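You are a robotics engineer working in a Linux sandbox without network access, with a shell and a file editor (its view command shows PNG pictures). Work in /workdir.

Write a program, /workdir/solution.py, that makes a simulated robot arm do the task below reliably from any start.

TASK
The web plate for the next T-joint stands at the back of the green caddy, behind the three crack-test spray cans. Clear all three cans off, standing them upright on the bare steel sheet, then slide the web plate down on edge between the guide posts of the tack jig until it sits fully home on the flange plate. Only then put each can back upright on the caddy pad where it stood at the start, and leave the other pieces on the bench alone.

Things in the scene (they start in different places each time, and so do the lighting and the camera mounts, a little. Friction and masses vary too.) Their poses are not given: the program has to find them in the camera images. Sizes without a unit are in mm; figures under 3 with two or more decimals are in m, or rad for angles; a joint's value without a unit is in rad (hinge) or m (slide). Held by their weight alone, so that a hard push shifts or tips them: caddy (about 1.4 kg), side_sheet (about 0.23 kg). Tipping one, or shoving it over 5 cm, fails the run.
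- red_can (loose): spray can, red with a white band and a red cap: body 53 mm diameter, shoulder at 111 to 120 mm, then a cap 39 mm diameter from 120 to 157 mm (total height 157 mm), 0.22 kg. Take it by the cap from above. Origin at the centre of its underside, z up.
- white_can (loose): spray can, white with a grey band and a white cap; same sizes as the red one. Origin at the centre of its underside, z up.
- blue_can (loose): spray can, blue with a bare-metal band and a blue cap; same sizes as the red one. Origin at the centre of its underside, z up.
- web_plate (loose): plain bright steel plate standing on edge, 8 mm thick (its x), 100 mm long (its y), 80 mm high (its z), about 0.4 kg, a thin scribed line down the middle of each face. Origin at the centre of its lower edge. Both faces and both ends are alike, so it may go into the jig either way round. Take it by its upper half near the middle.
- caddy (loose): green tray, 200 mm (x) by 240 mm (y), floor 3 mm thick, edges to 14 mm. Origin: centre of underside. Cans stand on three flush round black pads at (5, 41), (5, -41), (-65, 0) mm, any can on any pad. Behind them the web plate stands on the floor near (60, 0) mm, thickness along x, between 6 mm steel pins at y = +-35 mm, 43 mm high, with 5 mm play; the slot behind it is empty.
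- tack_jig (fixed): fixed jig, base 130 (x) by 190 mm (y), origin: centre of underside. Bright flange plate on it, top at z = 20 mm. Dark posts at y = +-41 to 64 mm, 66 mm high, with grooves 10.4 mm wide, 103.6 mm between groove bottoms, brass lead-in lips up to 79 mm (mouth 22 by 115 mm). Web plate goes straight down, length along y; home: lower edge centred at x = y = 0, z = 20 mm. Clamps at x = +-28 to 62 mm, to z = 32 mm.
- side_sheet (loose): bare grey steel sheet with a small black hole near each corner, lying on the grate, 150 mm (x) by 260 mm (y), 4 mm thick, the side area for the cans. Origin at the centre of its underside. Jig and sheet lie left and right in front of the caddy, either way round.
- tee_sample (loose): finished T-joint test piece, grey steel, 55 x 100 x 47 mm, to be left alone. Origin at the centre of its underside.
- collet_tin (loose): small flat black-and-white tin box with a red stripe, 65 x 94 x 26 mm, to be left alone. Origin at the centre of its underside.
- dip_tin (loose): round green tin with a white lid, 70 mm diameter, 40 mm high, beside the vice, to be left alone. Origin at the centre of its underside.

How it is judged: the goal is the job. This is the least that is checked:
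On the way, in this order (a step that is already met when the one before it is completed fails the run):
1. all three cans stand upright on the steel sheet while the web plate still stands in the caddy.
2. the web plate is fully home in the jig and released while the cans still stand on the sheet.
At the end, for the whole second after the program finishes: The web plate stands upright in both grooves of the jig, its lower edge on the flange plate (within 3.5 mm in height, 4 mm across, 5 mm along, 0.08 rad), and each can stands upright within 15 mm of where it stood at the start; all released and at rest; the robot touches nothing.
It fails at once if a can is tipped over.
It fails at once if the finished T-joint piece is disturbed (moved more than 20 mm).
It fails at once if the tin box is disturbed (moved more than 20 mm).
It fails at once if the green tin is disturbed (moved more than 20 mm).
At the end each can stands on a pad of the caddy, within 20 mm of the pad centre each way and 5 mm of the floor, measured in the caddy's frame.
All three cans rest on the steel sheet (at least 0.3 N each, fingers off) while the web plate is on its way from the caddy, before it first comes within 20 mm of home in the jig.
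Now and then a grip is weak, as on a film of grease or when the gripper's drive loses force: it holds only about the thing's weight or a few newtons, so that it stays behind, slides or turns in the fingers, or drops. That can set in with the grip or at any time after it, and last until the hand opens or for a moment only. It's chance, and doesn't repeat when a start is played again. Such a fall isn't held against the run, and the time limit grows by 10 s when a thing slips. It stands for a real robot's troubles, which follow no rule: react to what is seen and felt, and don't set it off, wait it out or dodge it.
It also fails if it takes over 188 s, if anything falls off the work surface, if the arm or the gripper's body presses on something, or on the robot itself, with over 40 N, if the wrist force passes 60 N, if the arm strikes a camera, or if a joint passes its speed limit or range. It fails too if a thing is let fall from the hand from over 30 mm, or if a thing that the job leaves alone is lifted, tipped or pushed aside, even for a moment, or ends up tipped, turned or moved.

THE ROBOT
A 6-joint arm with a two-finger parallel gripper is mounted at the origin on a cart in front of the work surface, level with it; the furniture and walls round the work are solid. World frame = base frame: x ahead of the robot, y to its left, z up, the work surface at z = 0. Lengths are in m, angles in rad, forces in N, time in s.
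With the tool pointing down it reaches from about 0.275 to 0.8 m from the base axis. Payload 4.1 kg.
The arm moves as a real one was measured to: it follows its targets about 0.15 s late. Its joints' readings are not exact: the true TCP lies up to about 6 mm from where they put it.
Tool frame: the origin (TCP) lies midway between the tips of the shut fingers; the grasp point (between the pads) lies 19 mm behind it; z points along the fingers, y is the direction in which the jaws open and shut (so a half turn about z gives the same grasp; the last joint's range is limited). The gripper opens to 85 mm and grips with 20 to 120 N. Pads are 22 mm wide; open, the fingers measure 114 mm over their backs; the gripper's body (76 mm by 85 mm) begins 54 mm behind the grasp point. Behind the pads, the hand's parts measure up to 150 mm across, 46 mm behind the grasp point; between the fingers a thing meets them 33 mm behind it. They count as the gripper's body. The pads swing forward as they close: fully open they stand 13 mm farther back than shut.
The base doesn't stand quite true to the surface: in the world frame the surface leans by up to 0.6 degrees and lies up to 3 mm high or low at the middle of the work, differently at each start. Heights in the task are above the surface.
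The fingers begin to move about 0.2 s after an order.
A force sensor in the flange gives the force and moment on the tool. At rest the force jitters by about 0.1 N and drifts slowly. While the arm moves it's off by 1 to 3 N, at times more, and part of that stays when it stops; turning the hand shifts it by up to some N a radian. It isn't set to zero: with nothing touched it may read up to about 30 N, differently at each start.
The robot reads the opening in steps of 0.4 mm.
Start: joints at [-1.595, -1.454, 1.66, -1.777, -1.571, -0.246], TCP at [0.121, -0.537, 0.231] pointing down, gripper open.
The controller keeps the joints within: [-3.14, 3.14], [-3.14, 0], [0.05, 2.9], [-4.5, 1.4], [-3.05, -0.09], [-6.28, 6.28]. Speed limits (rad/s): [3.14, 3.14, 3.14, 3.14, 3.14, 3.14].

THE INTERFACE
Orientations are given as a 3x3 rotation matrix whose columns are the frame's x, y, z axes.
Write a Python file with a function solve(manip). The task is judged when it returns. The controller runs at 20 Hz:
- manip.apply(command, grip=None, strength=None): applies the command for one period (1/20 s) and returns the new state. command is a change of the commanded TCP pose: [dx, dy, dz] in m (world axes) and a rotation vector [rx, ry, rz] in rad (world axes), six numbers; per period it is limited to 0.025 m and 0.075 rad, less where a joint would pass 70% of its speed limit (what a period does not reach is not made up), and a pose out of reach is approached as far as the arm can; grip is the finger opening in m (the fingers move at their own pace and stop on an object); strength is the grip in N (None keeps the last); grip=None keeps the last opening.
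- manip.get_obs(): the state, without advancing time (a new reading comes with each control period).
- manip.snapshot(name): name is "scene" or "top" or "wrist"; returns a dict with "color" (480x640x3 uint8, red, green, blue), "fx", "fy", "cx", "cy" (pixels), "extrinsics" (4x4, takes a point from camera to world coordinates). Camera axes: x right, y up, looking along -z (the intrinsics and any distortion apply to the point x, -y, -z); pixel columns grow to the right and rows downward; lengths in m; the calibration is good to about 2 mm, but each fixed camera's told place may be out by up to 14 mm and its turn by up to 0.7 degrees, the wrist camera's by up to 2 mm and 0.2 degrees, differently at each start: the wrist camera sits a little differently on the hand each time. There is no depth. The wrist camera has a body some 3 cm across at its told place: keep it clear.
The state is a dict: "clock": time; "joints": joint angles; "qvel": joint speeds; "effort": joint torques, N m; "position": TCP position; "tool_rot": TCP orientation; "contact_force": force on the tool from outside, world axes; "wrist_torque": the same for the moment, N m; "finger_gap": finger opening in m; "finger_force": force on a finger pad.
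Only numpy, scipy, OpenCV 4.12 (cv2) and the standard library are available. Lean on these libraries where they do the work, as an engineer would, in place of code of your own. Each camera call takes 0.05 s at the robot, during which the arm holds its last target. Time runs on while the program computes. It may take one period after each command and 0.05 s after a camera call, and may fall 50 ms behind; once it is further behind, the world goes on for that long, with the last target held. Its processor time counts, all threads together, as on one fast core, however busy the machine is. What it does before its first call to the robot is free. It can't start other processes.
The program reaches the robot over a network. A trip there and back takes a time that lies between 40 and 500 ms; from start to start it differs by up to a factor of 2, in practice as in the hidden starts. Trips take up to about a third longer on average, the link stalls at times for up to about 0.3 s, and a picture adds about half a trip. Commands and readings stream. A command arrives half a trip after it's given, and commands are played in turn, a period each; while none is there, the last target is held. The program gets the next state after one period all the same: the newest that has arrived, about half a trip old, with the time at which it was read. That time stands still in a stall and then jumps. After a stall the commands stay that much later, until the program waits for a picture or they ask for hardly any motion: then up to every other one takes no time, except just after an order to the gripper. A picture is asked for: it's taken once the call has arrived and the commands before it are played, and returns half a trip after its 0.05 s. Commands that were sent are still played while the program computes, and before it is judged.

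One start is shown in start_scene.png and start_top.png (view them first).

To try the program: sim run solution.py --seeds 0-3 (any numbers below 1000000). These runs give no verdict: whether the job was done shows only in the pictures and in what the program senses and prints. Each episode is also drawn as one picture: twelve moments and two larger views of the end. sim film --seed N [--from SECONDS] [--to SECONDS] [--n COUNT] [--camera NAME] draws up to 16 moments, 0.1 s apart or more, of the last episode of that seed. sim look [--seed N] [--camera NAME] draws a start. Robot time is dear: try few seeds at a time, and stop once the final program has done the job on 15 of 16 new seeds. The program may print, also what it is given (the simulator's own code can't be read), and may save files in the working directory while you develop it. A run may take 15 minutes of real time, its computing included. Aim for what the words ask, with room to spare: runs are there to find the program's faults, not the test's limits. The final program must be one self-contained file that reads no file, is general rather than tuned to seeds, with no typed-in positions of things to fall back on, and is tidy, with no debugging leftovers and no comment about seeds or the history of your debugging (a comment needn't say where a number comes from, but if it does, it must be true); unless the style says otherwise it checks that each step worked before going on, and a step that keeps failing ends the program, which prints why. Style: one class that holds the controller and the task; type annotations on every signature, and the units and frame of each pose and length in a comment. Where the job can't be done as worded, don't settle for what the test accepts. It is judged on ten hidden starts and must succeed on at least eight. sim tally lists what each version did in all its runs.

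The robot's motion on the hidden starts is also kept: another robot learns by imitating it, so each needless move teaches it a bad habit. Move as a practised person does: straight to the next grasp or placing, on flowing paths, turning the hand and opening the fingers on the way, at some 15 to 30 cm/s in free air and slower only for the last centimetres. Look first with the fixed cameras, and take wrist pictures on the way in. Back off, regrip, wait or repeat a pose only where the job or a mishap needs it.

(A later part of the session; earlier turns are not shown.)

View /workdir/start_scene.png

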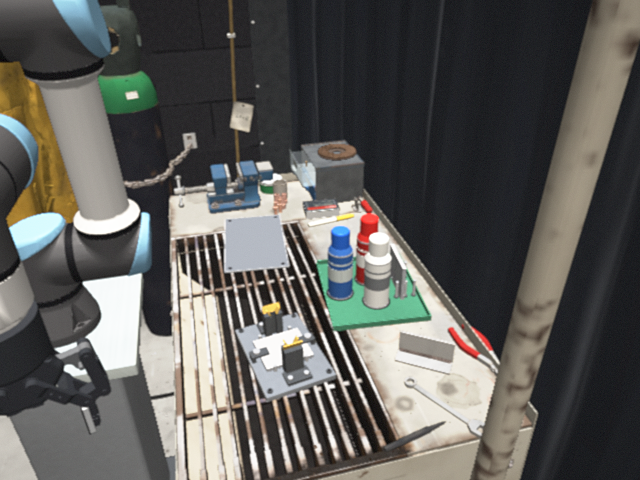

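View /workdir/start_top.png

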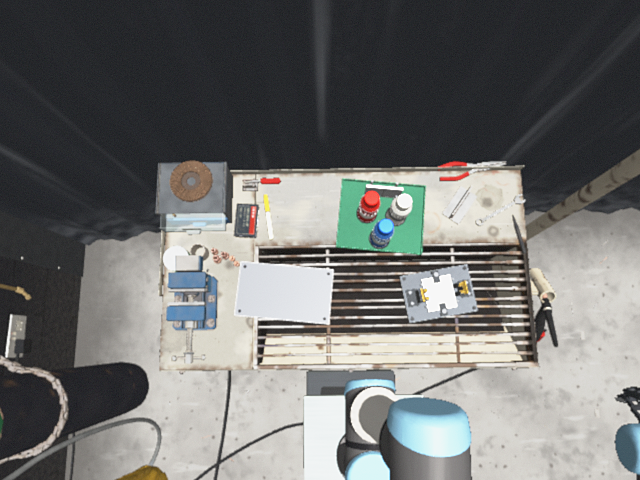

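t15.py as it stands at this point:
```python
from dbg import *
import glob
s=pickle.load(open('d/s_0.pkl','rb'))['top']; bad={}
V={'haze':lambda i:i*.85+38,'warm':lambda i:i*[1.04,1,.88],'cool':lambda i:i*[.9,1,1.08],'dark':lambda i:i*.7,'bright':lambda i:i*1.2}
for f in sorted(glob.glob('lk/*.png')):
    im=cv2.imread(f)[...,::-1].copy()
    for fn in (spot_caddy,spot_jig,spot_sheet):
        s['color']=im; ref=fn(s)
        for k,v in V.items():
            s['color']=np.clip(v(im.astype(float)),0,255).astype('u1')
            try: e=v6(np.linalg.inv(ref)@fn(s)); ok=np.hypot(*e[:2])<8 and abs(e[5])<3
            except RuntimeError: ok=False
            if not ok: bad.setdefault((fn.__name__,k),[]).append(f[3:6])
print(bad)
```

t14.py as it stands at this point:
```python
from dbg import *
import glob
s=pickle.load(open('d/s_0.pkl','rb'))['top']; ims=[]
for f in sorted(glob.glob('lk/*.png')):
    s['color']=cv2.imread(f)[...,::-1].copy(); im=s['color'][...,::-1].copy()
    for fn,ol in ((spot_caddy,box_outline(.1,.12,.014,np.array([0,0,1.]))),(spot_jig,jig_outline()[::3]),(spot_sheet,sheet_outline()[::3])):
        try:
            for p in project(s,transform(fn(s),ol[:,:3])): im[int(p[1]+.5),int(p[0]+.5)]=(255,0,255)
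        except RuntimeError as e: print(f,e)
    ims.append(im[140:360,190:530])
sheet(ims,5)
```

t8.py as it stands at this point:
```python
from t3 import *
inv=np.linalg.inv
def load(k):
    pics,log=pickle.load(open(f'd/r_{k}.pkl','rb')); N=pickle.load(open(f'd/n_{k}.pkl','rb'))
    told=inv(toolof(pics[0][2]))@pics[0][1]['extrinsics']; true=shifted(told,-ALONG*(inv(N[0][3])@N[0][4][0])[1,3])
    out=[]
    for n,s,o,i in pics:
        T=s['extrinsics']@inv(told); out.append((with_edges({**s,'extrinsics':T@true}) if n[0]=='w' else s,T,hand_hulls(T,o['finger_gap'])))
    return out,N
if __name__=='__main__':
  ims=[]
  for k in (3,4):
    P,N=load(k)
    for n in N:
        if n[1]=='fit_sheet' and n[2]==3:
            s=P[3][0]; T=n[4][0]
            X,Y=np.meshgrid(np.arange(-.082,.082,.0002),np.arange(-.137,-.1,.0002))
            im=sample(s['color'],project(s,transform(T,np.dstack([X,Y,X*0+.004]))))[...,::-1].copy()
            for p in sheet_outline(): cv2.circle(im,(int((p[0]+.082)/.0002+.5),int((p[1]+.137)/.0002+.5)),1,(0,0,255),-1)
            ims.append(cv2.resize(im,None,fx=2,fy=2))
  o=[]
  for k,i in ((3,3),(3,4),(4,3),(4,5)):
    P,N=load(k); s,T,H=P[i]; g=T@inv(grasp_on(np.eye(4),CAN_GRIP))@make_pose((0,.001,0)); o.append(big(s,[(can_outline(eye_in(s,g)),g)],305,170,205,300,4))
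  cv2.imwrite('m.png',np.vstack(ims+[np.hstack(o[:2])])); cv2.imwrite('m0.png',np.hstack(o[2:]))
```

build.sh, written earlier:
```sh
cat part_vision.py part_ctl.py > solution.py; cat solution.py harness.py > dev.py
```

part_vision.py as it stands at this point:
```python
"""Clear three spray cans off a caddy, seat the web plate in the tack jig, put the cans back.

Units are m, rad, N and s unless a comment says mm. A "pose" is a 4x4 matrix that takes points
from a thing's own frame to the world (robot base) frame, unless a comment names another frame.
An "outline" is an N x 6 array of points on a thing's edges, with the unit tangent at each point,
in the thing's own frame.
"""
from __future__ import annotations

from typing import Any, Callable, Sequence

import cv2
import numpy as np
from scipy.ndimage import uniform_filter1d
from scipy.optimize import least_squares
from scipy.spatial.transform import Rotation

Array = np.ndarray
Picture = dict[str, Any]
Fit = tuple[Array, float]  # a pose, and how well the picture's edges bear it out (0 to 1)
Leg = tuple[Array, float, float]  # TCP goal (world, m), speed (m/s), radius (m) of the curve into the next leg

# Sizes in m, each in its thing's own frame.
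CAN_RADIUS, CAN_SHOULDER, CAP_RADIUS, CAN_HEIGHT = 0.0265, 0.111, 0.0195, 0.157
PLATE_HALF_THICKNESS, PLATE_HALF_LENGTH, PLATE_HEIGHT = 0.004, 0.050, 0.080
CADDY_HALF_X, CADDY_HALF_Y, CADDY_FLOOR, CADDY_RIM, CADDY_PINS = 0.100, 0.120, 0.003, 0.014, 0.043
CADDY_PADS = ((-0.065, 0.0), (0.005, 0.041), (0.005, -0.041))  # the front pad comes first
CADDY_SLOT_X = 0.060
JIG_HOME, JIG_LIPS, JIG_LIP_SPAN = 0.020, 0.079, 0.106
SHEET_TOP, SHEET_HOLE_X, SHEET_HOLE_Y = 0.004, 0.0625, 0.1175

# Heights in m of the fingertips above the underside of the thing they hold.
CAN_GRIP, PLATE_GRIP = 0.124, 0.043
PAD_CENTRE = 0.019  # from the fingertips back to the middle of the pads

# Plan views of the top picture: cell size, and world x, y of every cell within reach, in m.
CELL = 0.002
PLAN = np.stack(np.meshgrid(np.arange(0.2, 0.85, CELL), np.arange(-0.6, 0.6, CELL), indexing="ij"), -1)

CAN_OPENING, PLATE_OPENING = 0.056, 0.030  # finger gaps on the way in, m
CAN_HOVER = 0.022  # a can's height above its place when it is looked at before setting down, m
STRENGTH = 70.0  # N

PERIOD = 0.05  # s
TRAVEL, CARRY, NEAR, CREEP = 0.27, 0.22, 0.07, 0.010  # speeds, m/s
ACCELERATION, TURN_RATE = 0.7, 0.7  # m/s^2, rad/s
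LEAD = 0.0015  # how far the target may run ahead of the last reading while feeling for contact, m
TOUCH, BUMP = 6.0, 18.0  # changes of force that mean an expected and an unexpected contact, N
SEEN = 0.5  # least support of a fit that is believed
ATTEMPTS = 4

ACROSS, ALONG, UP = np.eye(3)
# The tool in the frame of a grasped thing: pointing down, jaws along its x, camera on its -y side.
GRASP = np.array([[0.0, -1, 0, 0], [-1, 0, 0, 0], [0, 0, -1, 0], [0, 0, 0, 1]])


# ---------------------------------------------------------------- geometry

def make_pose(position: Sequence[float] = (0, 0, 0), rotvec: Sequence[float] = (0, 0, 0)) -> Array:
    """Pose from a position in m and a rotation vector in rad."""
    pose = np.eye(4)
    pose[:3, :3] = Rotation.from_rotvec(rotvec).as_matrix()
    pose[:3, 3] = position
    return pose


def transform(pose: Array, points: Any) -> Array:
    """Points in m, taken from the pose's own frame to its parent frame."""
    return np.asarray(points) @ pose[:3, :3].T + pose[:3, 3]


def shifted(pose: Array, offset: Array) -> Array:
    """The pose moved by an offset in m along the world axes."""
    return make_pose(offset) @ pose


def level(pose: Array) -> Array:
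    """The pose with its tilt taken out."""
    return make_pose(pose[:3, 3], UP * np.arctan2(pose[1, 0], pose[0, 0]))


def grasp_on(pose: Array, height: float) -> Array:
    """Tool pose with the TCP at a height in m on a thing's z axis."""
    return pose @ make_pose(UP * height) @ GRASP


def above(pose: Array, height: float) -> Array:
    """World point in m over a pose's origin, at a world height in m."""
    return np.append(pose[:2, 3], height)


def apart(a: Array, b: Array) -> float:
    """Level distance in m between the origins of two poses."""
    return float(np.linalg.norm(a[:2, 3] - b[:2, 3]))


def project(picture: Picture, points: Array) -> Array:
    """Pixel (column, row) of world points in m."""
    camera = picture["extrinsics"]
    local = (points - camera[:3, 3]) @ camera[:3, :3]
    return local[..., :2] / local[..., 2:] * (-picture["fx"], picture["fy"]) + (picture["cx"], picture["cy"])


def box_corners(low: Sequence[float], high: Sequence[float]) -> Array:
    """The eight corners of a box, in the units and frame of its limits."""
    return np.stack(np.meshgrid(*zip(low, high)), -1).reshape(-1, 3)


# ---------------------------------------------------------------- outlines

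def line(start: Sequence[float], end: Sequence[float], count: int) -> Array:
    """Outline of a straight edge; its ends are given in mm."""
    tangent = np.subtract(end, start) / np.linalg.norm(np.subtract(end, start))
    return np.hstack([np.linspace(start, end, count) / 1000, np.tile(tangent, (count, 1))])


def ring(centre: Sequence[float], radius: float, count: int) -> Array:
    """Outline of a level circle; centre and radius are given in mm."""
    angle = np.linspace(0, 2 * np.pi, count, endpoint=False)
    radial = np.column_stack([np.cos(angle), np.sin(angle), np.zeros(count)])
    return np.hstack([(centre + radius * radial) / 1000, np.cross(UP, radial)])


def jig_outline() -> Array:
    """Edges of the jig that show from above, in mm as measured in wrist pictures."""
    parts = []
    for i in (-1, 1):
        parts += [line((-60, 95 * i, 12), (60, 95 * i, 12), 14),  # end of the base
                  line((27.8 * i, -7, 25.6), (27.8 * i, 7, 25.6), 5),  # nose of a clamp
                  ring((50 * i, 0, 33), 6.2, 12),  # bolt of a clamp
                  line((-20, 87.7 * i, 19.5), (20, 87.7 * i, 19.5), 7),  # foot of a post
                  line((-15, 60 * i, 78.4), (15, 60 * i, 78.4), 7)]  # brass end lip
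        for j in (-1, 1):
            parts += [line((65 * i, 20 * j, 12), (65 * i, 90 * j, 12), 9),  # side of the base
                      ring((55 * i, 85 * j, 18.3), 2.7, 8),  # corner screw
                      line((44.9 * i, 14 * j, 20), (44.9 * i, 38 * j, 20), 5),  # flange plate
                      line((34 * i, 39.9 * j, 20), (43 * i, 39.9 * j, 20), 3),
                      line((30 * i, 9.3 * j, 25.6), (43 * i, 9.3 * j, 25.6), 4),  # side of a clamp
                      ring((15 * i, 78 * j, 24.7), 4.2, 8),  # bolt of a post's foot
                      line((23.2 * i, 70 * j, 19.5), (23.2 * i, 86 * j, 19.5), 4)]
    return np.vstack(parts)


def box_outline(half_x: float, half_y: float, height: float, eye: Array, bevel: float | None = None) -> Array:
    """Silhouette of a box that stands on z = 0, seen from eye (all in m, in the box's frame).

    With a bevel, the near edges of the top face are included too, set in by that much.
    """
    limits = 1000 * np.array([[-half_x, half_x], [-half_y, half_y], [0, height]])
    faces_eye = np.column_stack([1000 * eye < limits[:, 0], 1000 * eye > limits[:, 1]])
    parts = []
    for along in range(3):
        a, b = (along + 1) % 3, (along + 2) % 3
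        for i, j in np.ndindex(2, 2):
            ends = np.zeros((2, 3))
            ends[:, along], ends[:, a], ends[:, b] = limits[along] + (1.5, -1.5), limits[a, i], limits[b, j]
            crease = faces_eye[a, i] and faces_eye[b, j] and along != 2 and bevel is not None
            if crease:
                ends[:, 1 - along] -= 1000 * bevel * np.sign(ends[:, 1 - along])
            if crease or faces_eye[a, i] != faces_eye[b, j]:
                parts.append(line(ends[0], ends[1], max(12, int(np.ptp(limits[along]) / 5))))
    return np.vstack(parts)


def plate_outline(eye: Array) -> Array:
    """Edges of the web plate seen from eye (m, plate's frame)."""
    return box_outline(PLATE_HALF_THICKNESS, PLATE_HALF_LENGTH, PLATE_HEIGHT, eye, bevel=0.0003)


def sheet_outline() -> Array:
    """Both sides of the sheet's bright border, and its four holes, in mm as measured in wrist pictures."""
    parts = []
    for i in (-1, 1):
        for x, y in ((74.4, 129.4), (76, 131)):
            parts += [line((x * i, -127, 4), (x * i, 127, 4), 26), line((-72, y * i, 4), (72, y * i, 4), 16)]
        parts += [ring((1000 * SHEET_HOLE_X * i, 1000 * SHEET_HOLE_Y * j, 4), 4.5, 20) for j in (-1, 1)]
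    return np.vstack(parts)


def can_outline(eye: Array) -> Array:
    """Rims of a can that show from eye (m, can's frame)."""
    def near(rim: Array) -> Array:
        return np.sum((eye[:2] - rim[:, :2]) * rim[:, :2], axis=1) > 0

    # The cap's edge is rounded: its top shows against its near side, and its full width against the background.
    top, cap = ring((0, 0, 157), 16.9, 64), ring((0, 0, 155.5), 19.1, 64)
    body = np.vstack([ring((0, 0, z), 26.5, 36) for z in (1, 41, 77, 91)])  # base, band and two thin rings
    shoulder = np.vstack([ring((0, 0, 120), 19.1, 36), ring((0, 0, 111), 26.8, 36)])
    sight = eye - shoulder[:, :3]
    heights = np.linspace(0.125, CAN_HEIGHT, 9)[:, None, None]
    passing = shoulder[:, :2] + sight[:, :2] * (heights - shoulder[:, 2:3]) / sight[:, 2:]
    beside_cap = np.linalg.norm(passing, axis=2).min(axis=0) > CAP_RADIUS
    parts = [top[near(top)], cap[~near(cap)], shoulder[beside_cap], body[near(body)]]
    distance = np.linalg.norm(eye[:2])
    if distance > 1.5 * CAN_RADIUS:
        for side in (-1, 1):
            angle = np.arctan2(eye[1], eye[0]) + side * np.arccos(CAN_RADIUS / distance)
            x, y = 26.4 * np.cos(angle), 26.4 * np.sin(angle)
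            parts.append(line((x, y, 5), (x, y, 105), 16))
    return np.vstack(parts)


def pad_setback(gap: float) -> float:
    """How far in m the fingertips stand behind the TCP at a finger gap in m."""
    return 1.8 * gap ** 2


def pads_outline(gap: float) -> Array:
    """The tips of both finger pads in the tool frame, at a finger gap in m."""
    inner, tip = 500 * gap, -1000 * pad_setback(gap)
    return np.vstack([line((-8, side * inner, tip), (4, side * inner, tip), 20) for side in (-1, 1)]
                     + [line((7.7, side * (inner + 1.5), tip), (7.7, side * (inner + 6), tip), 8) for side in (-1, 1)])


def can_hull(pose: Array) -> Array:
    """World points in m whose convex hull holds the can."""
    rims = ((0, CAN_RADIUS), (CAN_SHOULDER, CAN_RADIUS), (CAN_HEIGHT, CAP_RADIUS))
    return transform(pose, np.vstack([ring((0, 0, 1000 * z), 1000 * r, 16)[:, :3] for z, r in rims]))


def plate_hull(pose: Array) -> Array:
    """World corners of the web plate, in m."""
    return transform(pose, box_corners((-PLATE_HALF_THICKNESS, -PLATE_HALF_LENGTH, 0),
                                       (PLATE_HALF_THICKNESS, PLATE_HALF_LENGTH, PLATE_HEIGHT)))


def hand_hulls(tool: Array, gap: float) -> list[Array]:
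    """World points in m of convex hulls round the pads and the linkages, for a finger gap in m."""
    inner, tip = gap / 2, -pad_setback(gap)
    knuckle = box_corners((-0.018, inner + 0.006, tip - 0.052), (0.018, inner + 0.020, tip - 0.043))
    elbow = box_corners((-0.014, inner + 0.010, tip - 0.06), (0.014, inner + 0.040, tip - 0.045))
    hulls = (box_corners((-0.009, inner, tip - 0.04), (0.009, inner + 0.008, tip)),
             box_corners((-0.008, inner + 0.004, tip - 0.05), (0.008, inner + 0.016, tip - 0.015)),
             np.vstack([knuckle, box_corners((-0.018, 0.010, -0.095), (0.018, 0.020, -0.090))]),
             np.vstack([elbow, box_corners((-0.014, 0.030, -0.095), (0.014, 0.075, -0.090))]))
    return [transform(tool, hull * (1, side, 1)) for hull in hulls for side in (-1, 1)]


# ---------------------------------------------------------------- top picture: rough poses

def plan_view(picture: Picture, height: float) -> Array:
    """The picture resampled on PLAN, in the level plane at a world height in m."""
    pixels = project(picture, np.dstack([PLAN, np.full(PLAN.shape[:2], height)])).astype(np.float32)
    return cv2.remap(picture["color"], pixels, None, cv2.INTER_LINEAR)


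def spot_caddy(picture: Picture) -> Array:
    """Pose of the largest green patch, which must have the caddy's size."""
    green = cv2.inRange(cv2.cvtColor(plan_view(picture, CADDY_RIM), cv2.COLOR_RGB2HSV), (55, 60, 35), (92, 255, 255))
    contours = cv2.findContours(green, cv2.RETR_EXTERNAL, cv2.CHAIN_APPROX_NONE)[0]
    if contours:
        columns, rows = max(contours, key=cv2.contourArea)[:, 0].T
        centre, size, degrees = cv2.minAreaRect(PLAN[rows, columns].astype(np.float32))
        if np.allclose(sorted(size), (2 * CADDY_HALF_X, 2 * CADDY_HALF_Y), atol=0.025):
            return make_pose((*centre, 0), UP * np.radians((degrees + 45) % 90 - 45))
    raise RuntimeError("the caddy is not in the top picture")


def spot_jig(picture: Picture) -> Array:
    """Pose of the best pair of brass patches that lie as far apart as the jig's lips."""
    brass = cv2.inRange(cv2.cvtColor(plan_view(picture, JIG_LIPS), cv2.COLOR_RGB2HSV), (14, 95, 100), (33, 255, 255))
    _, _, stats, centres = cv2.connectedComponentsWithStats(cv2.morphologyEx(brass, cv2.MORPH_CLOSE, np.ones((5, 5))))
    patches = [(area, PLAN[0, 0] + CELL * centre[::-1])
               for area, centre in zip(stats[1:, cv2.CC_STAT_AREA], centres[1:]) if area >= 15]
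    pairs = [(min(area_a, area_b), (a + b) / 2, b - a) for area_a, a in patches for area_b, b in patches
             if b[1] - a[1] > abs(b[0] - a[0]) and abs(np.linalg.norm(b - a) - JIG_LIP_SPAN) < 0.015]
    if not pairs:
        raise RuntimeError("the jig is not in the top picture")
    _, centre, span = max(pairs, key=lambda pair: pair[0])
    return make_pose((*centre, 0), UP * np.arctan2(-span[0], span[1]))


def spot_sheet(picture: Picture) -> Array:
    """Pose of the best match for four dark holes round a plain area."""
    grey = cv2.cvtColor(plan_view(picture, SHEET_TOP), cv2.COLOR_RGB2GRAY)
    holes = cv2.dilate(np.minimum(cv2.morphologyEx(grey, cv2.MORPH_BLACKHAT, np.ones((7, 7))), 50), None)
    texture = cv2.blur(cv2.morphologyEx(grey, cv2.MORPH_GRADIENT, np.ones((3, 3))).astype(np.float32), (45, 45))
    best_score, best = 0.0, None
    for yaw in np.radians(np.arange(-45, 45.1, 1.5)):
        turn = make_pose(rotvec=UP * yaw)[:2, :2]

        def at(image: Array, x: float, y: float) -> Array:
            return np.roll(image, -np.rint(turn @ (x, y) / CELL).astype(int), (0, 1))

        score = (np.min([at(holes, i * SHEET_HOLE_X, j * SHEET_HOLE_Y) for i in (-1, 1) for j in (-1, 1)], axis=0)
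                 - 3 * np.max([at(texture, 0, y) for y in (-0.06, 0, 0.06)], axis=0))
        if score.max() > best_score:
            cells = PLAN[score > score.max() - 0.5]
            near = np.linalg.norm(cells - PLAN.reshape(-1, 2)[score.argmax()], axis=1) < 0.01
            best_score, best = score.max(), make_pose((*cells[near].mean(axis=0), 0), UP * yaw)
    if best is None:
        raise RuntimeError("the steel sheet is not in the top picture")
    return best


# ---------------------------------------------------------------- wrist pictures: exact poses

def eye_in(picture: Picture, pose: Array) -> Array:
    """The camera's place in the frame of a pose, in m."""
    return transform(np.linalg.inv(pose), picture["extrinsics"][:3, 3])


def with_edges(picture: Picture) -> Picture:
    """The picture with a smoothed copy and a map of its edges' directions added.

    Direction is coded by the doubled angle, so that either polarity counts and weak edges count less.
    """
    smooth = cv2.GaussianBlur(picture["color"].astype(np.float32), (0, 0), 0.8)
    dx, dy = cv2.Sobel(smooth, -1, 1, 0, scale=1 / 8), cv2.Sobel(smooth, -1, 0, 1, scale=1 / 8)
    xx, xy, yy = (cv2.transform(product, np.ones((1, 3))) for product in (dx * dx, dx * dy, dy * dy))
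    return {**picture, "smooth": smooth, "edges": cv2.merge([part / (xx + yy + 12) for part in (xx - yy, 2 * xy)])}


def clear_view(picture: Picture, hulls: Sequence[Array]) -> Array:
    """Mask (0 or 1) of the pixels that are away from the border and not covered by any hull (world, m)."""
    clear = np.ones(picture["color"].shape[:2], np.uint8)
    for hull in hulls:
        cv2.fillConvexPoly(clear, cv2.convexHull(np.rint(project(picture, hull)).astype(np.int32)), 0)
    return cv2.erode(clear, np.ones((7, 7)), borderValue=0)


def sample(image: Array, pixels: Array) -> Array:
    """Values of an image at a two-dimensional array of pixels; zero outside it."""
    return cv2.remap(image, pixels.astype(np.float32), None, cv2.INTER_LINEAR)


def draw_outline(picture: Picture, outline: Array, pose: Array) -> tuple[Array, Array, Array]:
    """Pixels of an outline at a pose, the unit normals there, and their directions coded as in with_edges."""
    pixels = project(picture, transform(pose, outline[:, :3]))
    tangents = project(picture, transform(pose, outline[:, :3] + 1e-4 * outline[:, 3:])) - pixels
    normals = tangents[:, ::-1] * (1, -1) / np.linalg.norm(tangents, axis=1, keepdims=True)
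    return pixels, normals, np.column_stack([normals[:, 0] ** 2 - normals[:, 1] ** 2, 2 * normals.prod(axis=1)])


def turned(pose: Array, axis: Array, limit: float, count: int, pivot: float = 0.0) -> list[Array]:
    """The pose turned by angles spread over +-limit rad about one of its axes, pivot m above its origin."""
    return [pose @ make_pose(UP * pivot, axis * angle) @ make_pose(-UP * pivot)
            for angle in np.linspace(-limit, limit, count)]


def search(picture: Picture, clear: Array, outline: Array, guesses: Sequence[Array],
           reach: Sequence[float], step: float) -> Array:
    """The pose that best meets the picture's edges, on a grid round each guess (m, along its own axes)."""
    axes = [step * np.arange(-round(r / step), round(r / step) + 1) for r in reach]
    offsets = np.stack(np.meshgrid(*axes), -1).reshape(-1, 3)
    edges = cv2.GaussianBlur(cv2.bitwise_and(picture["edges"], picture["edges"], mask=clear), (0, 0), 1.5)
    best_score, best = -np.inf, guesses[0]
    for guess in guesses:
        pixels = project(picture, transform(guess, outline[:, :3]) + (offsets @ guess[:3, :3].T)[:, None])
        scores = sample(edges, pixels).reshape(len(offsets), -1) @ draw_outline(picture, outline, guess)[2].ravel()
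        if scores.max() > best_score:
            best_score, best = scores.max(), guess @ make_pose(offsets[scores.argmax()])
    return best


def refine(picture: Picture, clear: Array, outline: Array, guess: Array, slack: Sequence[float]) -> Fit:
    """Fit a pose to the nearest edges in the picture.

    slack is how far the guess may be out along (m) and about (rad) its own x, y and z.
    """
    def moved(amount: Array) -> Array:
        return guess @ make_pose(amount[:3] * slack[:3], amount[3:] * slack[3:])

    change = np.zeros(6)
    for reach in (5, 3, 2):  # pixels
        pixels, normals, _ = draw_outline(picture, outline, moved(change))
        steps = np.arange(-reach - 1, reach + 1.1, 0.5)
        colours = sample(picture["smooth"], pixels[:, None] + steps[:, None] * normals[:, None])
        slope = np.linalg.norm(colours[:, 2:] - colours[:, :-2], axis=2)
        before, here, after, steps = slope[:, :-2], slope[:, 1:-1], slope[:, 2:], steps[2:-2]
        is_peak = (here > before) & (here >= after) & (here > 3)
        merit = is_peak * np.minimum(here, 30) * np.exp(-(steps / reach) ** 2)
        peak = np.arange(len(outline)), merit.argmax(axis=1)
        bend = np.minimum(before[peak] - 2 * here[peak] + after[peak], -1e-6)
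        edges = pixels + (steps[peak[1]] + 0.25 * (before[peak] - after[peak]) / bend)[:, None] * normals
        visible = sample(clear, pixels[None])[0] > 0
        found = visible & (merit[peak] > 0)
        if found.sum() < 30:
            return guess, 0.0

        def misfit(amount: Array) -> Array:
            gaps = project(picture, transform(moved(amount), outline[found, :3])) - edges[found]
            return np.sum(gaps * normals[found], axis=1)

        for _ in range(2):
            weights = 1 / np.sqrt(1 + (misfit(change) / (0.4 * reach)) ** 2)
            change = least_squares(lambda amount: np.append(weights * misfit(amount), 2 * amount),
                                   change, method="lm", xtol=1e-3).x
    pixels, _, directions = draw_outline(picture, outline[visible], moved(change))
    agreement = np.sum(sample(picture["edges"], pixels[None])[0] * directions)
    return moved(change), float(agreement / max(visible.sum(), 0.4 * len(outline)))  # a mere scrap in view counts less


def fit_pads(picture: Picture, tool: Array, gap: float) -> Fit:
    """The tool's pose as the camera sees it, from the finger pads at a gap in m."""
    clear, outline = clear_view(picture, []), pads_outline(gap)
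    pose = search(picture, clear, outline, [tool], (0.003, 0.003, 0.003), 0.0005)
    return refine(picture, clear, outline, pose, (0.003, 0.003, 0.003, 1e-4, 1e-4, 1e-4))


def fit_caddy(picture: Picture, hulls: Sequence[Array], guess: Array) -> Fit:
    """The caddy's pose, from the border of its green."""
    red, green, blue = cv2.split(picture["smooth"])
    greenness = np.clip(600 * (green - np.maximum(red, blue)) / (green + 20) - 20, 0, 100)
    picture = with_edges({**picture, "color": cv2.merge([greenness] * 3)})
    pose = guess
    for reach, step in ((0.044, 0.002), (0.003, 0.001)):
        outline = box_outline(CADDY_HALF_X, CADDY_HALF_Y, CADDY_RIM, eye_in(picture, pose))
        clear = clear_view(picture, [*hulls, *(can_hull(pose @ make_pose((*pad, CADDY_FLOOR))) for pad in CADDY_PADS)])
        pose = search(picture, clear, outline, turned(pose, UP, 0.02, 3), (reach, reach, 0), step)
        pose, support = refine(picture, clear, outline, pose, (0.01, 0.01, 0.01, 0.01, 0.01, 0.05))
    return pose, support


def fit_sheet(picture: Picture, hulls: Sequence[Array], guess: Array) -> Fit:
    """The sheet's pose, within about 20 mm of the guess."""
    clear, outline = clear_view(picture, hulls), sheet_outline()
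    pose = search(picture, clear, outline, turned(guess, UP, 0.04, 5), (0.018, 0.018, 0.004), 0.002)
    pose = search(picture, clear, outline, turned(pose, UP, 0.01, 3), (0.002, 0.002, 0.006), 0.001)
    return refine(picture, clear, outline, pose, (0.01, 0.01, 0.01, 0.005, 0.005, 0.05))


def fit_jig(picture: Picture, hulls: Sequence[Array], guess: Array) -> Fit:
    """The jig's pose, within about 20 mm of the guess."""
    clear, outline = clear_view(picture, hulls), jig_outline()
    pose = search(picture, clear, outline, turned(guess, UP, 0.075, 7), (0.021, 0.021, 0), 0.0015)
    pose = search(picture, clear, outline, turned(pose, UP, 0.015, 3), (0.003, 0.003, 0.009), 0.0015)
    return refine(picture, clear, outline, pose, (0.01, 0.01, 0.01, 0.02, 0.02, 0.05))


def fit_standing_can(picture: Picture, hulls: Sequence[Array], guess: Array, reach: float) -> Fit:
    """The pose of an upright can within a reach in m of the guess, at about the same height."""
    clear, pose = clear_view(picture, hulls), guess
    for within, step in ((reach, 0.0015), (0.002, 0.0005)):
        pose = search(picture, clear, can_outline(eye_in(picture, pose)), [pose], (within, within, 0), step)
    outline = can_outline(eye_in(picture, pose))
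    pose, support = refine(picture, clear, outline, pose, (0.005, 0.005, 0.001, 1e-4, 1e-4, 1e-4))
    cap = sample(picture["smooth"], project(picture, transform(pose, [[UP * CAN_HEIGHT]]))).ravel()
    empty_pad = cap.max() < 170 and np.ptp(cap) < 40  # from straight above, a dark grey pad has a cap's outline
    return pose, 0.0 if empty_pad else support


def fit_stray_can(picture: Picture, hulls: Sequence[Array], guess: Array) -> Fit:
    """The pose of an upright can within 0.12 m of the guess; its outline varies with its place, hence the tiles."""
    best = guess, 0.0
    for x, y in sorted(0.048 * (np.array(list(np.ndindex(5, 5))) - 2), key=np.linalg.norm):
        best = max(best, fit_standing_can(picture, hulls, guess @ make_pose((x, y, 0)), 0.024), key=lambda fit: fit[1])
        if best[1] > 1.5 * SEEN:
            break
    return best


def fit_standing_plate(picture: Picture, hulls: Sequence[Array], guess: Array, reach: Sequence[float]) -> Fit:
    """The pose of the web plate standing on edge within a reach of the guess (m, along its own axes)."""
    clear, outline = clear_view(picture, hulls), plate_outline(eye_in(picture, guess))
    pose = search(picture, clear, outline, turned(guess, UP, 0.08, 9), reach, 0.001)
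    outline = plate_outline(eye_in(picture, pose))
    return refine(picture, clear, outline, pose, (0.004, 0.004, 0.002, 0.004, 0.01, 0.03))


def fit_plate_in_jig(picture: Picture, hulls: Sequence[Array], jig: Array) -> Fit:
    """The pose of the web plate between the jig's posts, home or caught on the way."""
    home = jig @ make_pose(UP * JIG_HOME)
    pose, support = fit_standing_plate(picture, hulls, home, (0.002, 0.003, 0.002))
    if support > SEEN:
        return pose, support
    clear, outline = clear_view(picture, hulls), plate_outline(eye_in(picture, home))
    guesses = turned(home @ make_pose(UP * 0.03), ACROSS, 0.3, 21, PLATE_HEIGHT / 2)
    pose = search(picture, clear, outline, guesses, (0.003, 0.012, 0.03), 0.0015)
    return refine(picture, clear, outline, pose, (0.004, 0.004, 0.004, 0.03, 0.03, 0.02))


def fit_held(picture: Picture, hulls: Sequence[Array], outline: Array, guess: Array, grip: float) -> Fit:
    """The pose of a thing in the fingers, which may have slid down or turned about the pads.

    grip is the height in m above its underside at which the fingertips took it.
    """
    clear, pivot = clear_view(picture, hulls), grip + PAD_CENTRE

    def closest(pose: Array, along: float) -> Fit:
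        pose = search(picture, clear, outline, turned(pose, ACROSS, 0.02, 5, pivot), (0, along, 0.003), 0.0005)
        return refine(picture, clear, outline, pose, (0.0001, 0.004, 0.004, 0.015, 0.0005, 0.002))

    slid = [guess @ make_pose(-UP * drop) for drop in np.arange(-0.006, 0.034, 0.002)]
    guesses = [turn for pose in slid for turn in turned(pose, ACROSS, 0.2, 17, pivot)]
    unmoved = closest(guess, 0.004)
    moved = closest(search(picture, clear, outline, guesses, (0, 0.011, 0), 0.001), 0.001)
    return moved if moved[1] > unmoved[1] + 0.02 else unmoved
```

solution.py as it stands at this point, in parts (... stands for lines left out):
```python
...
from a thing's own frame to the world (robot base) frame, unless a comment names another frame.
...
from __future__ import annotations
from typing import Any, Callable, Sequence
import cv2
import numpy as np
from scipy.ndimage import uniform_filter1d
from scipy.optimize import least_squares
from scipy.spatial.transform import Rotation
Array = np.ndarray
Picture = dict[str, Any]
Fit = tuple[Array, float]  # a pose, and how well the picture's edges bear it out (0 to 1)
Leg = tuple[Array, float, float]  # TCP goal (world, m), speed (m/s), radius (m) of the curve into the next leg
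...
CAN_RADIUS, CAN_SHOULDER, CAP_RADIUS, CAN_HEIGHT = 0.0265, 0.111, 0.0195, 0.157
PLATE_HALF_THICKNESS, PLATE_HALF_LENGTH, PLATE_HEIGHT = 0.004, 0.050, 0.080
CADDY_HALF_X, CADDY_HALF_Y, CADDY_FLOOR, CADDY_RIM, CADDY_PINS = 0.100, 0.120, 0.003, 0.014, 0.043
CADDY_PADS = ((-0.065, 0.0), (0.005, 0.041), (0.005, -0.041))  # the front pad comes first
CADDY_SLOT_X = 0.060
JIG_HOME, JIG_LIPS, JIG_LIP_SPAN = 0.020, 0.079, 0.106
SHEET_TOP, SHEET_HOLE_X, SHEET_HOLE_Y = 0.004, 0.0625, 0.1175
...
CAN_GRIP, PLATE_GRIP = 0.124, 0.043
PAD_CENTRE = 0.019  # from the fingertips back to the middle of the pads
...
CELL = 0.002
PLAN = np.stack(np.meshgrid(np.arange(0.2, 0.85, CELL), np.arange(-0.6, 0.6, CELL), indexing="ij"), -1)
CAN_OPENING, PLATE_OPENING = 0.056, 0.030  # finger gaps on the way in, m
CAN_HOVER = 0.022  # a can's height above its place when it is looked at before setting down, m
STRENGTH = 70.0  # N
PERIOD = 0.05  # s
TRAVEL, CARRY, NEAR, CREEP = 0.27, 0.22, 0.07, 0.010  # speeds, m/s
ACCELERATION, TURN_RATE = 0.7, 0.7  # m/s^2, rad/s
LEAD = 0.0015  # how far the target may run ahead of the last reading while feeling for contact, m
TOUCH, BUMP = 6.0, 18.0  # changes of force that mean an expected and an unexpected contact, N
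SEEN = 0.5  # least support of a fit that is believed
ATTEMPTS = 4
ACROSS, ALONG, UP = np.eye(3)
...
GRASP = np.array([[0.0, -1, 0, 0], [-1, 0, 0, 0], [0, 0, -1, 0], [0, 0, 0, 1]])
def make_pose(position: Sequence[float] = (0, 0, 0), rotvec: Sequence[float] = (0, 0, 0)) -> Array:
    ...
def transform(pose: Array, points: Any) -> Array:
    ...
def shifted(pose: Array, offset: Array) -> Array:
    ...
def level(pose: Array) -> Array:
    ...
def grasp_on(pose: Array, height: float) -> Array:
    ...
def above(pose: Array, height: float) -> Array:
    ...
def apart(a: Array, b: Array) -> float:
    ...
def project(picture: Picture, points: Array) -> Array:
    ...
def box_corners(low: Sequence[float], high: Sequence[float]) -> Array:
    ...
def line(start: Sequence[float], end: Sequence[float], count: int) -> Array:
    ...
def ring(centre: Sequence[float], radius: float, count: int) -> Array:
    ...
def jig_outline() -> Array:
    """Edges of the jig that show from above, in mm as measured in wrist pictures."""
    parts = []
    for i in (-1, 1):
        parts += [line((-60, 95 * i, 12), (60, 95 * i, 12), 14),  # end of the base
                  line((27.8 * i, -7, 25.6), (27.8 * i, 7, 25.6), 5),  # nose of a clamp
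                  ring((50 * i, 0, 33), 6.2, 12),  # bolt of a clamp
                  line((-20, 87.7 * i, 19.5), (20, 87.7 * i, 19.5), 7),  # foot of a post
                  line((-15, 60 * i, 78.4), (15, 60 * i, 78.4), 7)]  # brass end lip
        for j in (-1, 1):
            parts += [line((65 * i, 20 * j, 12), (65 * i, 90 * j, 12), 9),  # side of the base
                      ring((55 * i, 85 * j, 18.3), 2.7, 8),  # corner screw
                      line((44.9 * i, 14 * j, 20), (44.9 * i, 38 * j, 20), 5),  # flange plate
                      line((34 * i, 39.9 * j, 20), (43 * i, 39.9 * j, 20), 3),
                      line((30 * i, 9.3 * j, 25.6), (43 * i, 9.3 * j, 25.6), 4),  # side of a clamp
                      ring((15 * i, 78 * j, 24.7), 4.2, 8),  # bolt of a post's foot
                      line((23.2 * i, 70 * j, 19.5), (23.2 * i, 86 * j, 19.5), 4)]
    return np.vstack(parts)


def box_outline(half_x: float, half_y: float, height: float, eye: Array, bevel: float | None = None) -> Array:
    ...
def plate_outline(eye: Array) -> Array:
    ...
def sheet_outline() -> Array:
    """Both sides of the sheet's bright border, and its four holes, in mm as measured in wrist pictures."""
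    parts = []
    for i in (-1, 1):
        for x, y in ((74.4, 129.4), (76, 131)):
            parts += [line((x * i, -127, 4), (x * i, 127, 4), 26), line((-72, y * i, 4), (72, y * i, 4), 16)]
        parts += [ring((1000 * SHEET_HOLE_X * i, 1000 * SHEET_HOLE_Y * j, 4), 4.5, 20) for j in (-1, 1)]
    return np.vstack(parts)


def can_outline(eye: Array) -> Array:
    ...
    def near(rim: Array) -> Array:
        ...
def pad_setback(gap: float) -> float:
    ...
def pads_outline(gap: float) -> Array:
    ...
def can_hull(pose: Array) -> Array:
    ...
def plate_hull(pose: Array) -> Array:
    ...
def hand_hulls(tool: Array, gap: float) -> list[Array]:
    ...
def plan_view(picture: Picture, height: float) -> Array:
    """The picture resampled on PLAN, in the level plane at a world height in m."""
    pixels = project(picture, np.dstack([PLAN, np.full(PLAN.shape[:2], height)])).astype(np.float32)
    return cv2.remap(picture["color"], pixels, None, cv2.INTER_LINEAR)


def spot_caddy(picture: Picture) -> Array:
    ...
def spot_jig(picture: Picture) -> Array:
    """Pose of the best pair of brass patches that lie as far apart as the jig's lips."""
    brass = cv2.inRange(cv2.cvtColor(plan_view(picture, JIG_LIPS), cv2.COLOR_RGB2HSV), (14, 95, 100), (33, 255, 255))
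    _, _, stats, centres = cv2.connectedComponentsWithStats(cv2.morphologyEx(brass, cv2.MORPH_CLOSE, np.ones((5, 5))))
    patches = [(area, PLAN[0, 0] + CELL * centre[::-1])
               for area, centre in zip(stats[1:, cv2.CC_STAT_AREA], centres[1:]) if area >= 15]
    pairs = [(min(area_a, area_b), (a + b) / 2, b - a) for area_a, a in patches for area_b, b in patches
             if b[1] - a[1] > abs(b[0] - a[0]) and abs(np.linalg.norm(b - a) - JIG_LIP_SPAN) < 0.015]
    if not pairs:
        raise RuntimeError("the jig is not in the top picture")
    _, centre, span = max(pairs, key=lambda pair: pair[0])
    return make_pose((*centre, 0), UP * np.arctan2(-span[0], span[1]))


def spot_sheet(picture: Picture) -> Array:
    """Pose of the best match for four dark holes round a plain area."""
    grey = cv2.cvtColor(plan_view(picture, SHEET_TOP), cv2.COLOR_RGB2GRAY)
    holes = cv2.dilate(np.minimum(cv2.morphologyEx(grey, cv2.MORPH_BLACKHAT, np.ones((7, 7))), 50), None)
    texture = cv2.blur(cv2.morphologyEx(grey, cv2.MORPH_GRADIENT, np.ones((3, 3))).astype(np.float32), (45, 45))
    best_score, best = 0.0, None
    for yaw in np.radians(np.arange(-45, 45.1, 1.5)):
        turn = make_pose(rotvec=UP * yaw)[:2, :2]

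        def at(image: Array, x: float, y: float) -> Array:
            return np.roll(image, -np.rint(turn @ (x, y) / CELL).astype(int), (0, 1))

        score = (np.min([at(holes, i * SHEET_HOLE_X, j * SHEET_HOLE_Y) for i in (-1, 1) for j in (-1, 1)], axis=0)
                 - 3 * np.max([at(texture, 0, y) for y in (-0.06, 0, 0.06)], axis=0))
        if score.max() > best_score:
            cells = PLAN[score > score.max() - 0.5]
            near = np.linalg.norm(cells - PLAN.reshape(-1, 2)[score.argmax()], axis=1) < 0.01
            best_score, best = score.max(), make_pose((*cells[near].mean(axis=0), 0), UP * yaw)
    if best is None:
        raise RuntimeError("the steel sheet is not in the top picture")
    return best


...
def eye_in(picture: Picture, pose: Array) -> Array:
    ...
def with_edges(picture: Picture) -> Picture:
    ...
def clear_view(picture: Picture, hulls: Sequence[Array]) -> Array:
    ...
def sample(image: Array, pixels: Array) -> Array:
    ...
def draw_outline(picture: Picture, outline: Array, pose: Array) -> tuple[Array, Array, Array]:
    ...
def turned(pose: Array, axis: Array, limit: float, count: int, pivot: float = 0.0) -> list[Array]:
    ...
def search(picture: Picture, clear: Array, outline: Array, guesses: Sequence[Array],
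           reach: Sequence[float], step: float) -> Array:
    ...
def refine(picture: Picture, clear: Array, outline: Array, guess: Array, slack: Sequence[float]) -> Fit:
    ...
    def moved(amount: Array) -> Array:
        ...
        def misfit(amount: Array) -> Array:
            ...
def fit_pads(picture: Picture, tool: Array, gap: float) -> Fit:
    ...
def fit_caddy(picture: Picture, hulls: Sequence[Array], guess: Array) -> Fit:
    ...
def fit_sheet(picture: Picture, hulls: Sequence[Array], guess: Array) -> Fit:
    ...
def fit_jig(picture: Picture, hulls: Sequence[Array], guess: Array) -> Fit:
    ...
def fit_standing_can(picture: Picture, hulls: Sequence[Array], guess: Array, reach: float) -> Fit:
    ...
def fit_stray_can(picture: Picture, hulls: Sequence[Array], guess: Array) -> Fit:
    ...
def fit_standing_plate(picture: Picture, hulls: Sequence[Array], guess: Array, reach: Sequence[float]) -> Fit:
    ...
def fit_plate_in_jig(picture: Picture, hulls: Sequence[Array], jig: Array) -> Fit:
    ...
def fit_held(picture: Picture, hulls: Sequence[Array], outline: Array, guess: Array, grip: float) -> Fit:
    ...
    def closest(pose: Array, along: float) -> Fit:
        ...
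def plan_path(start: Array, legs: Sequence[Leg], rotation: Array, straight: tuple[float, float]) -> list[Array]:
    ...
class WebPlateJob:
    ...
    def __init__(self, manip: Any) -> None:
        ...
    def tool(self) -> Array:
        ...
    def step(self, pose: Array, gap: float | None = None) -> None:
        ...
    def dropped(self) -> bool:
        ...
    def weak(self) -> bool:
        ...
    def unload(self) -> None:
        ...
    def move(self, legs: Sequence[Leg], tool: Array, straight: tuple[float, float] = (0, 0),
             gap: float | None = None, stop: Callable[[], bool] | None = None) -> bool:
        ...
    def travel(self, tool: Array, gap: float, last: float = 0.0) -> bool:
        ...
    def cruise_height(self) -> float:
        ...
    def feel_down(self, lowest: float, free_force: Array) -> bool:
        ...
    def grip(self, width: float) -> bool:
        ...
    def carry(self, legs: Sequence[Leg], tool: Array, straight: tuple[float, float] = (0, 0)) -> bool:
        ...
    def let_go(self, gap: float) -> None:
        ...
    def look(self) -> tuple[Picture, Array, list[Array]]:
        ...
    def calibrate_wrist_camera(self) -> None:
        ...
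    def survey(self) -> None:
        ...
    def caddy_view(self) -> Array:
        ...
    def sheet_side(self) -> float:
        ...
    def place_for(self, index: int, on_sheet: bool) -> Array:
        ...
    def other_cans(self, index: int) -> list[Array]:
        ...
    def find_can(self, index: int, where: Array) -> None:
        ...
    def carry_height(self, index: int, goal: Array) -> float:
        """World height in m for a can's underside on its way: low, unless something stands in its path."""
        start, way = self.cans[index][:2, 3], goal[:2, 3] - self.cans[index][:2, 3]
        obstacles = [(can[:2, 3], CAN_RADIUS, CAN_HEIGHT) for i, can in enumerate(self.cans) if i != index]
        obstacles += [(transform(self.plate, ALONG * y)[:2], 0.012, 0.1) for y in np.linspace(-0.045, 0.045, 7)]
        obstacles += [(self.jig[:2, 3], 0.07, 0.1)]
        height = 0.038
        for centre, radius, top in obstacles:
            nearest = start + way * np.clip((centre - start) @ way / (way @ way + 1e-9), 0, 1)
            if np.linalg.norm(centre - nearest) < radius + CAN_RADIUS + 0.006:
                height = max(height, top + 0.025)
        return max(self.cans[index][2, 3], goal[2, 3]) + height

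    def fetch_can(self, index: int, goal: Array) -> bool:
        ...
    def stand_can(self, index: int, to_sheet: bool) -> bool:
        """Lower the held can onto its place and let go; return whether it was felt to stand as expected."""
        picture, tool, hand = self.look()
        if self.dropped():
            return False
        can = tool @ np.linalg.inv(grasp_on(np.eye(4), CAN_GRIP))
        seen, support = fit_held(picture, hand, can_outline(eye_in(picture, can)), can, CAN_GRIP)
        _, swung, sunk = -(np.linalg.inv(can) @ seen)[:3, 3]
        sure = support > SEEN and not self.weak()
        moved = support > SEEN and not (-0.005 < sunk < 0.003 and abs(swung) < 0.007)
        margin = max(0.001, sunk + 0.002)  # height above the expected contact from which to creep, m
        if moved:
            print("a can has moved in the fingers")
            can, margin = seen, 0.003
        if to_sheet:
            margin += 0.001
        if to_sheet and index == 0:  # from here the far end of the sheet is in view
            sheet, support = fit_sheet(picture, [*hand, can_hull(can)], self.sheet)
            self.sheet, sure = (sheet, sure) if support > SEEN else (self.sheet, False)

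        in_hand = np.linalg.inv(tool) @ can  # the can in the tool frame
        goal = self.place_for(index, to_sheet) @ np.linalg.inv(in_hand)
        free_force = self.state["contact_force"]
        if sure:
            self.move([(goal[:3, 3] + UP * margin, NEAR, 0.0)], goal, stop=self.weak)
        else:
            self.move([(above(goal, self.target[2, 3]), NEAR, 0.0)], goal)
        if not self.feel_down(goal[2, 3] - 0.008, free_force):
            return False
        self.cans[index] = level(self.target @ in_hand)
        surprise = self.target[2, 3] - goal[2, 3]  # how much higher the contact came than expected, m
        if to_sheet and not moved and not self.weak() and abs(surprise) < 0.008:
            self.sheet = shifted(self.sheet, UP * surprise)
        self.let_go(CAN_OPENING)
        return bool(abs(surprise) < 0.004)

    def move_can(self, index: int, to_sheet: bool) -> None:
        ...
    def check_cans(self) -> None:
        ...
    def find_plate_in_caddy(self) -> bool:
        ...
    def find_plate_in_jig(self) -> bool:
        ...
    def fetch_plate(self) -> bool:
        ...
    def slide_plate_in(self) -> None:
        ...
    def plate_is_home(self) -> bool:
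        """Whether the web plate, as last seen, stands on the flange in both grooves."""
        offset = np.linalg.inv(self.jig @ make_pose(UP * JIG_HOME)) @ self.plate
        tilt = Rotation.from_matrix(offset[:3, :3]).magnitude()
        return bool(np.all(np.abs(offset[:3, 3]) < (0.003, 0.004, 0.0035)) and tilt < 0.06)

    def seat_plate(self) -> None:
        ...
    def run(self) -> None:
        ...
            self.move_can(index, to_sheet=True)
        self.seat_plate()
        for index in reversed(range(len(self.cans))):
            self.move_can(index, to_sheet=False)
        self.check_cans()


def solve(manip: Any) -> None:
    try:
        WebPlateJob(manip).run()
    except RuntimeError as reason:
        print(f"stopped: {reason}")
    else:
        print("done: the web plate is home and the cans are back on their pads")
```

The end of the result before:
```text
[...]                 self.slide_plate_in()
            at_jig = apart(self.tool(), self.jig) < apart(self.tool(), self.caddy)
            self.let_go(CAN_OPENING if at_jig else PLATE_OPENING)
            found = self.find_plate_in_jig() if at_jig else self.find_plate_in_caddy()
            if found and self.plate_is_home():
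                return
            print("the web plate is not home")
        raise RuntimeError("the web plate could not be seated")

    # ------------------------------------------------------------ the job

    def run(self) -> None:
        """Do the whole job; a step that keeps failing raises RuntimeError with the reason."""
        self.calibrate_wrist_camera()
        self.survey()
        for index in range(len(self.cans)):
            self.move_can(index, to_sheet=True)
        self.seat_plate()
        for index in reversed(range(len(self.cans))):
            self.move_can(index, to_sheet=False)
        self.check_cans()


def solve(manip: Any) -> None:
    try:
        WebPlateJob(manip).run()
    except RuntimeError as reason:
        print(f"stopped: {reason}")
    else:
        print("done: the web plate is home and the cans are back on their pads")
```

```bash
cd /workdir; python3 - <<'E'
s=open('part_vision.py').read()
def rep(a,b):
    global s
    assert a in s,a; s=s.replace(a,b)
rep('''in the level plane at a world height in m."""''','''in the level plane at a world height in m, without haze or colour cast."""''')
rep('''    return cv2.remap(picture["color"], pixels, None, cv2.INTER_LINEAR)
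''','''    view = cv2.remap(picture["color"], pixels, None, cv2.INTER_LINEAR)
    dark, light = np.percentile(view[::3, ::3], (3, 80), axis=(0, 1))
    return np.clip(15 + 200 * (view - dark) / (light - dark), 0, 255).astype(np.uint8)
''')
rep('''    holes = cv2.dilate(np.minimum(cv2.morphologyEx(grey, cv2.MORPH_BLACKHAT, np.ones((7, 7))), 50), None)
''','''    holes = np.minimum(cv2.morphologyEx(grey, cv2.MORPH_BLACKHAT, np.ones((9, 9))), 50).astype(np.float32)
    holes = cv2.blur(cv2.dilate(holes, np.ones((5, 5))), (3, 3))
''')
rep('''    brass = cv2.inRange(cv2.cvtColor(plan_view(picture, JIG_LIPS), cv2.COLOR_RGB2HSV), (14, 95, 100), (33, 255, 255))
''','''    brass = cv2.inRange(cv2.cvtColor(plan_view(picture, JIG_LIPS), cv2.COLOR_RGB2HSV), (14, 85, 100), (35, 255, 255))
''')
rep("that show from above, in mm as measured in wrist pictures.","that show from above, in mm: measured in wrist pictures, the heights set by touch.")
rep("and its four holes, in mm as measured in wrist pictures.","and its holes, in mm: measured in pictures, scaled by touch.")
open('part_vision.py','w').write(s)
s=open('part_ctl.py').read()
rep('''        tilt = Rotation.from_matrix(offset[:3, :3]).magnitude()
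        return bool(np.all(np.abs(offset[:3, 3]) < (0.003, 0.004, 0.0035)) and tilt < 0.06)''','''        (across, along, height), tilt = offset[:3, 3], Rotation.from_matrix(offset[:3, :3]).magnitude()
        return bool(abs(across) < 0.003 and abs(along) < 0.004 and height < 0.003 and tilt < 0.06)''')
rep('''        offset = np.linalg.inv(self.jig @ make_pose(UP * JIG_HOME)) @ self.plate
''','''        offset = np.linalg.inv(self.jig @ make_pose(UP * JIG_HOME)) @ self.plate  # in the frame of its home, m
''')
rep('''        _, swung, sunk = -(np.linalg.inv(can) @ seen)[:3, 3]
''','''        _, swung, sunk = -(np.linalg.inv(can) @ seen)[:3, 3]  # from where it should hang, in its own frame, m
''')
rep('''        height = 0.038
''','''        height = 0.038  # clears the caddy's rim, m
''')
rep('''        obstacles = [(can[:2''','''        # Each obstacle is a world x, y, a radius and a height, in m.
        obstacles = [(can[:2''')
rep('''def solve(manip: Any) -> None:
''','''def solve(manip: Any) -> None:
    """Run the job and print how it ended."""
''')
open('part_ctl.py','w').write(s)
E
sh build.sh; python3 t15.py; python3 t14.py;  awk 'length>120' solution.py
cat > t16.py <<'E'
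from t8 import *
for k in range(5,20):
    P,N=load(k); t=P[1][0]; c=[n for n in N if n[1]=='fit_caddy'][0][4][0]; c0=spot_caddy(t); e=c[:3,3]-c0[:3,3]; out=[v6(inv(c0)@c)[[0,1,2,5]].round(0)]
    for nm,fn in (('fit_sheet',spot_sheet),('fit_jig',spot_jig)):
        m=[n for n in N if n[1]==nm]
        if m: out.append(v6(inv(shifted(fn(t),e))@m[0][4][0])[[0,1,2,5]].round(1))
    print(k,*out)
E
python3 t16.py
```

```text
{('spot_sheet', 'haze'): ['500', '501', '504', '508', '513', '516', '527', '529', '535', '539'], ('spot_sheet', 'cool'): ['500', '508', '529', '533', '535', '539'], ('spot_sheet', 'bright'): ['500', '501', '504', '507', '513', '516', '533', '535', '539'], ('spot_sheet', 'warm'): ['504', '508', '516', '533', '535'], ('spot_sheet', 'dark'): ['504', '507', '516', '522', '528', '529', '533', '535']}
5 [-6.  8. -6. -1.] [-0.5  7.2 -1.5 -1.4] [ 3.  -0.4 -0.7 -0.7]
6 [-16.  -6.  -6.  -1.] [ 0.6  5.6 -0.8 -0.1] [ 2.6 -1.3  2.2 -0.4]
7 [-1. -4. -6. -0.] [-3.  -1.8  3.4 -0.6] [ 0.3 -1.9 -2.1  0. ]
8 [ 9. -8. -3. -0.] [-4.5 -2.4  2.1 -0.3] [-1.5 -2.3  2.2  0.3]
9 [-5. -3. -2. -1.] [ 1.6  1.3  1.9 -1.5] [-2.6  1.9 -2.8 -0.6]
10 [-18.  -7.  -6.  -1.] [-2.1 -2.6  3.3 -1. ] [-0.   2.   3.9 -0.2]
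11 [-3.  0. -2. -1.] [-5.1  7.1  3.1 -1. ] [ 2.2 -0.4  2.6 -0.9]
12 [-5.  5. -5. -1.] [-0.4  9.6  3.4  1.1] [ 0.2  1.2  1.9 -0.6]
13 [ -1. -13.  -1.  -0.] [-1.7  4.2  1.3 -0.9] [ 0.6 -0.3 -1.9 -0.3]
14 [12. -1. -8. -1.] [ 0.  -0.3  0.1 -2.2] [-3.   1.7  1.4 -1. ]
15 [-1. -8. -5. -1.] [-4.5  2.6  1.5 11.6] [-2.4  1.4  2.8 -0.1]
16 [-22. -14.  -4.  -1.] [ 2.1  4.9  1.  -0.3] [ 2.4 -1.4  2.4 -0.4]
17 [ -6. -18.  -5.  -1.] [-5.1 10.   2.8 -0.7] [ 3.5  2.5 -0.5 -1.1]
18 [-6. -8. -7. -1.]
19 [ -6. -18.  -5.  -1.] [-5.1 10.   2.7 -0.7] [ 3.6  2.5 -0.5 -1.1]
```

```bash
cd /workdir; python3 - <<'E'
s=open('part_vision.py').read()
def cut(a,b,new):
    global s
    i=s.index(a); j=s.index(b,i) if b else len(s); s=s[:i]+new+s[j:]
cut("    holes = np.minimum(cv2.morph","    texture =",'''    surround = cv2.erode(grey, cv2.circle(np.zeros((9, 9), np.uint8), (4, 4), 4, 1))  # darkest cell on a ring
    holes = np.minimum(cv2.subtract(surround, grey), 40).astype(np.float32)
    holes = cv2.GaussianBlur(cv2.dilate(holes, None), (0, 0), 1.5)
''')
cut("        score = (np.min([at(holes","    if best is None",'''        corners = np.sort([at(holes, i * SHEET_HOLE_X, j * SHEET_HOLE_Y) for i in (-1, 1) for j in (-1, 1)], axis=0)
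        score = corners[:3].mean(axis=0) - np.max([at(texture, 0, y) for y in (-0.06, 0, 0.06)], axis=0)
        if score.max() > best_score:
            best_score, best = score.max(), make_pose((*PLAN.reshape(-1, 2)[score.argmax()], 0), UP * yaw)
''')
s=s.replace('''        corners = np.sort([at(holes, i * SHEET_HOLE_X, j * SHEET_HOLE_Y) for i in (-1, 1) for j in (-1, 1)], axis=0)
        score = corners[:3].mean(axis=0) - np.max''','''        corners = [at(holes, i * SHEET_HOLE_X, j * SHEET_HOLE_Y) for i in (-1, 1) for j in (-1, 1)]
        score = np.mean(corners, axis=0) - np.max''')
s=s.replace("best_score, best = 0.0, None","best_score, best = 10.0, None  # grey levels")
s=s.replace('''the level plane at a world height in m, without''','''the level plane at a world height in m, without''')
open('part_vision.py','w').write(s)
E
sh build.sh; python3 t15.py; python3 t14.py; python3 t16.py; sed 's/^    if best is None:/    print(round(best_score),end=" ")\n&/' part_vision.py > pv2.py; python3 -c "
from pv2 import *; import pickle,glob,time
s=pickle.load(open('d/s_0.pkl','rb'))['top']
for f in sorted(glob.glob('lk/*.png')): s['color']=cv2.imread(f)[...,::-1].copy(); t=time.time(); spot_sheet(s)
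print(time.time()-t)"
```

```text
{}
5 [-6.  8. -6. -1.] [-0.9  7.8 -1.5 -1.4] [ 3.  -0.4 -0.7 -0.7]
6 [-16.  -6.  -6.  -1.] [-0.6  5.7 -0.8 -0.1] [ 2.6 -1.3  2.2 -0.4]
7 [-1. -4. -6. -0.] [-4.8 -1.8  3.4 -0.6] [ 0.3 -1.9 -2.1  0. ]
8 [ 9. -8. -3. -0.] [-4.3 -2.6  2.1 -0.3] [-1.5 -2.3  2.2  0.3]
9 [-5. -3. -2. -1.] [ 1.3 -0.5  1.9 -1.5] [-2.6  1.9 -2.8 -0.6]
10 [-18.  -7.  -6.  -1.] [-1.4 -2.1  3.3 -1. ] [-0.   2.   3.9 -0.2]
11 [-3.  0. -2. -1.] [-3.4  8.1  3.1 -1. ] [ 2.2 -0.4  2.6 -0.9]
12 [-5.  5. -5. -1.] [-1.2  8.7  3.4 -0.4] [ 0.2  1.2  1.9 -0.6]
13 [ -1. -13.  -1.  -0.] [-0.7  2.6  1.3 -0.9] [ 0.6 -0.3 -1.9 -0.3]
14 [12. -1. -8. -1.] [ 0.8 -0.5  0.1 -0.7] [-3.   1.7  1.4 -1. ]
15 [-1. -8. -5. -1.] [-2.9  3.6  1.5 -0.4] [-2.4  1.4  2.8 -0.1]
16 [-22. -14.  -4.  -1.] [ 1.7  5.4  1.  -0.3] [ 2.4 -1.4  2.4 -0.4]
17 [ -6. -18.  -5.  -1.] [-5.5 10.   2.8 -0.7] [ 3.5  2.5 -0.5 -1.1]
18 [-6. -8. -7. -1.]
19 [ -6. -18.  -5.  -1.] [-5.5 10.   2.7 -0.7] [ 3.6  2.5 -0.5 -1.1]
23 26 23 22 22 28 26 23 26 26 27 26 25 25 28 26 21 26 28 25 29 23 29 26 23 27 28 21 27 24 25 24 23 25 27 24 27 26 25 24 0.13432693481445312
```

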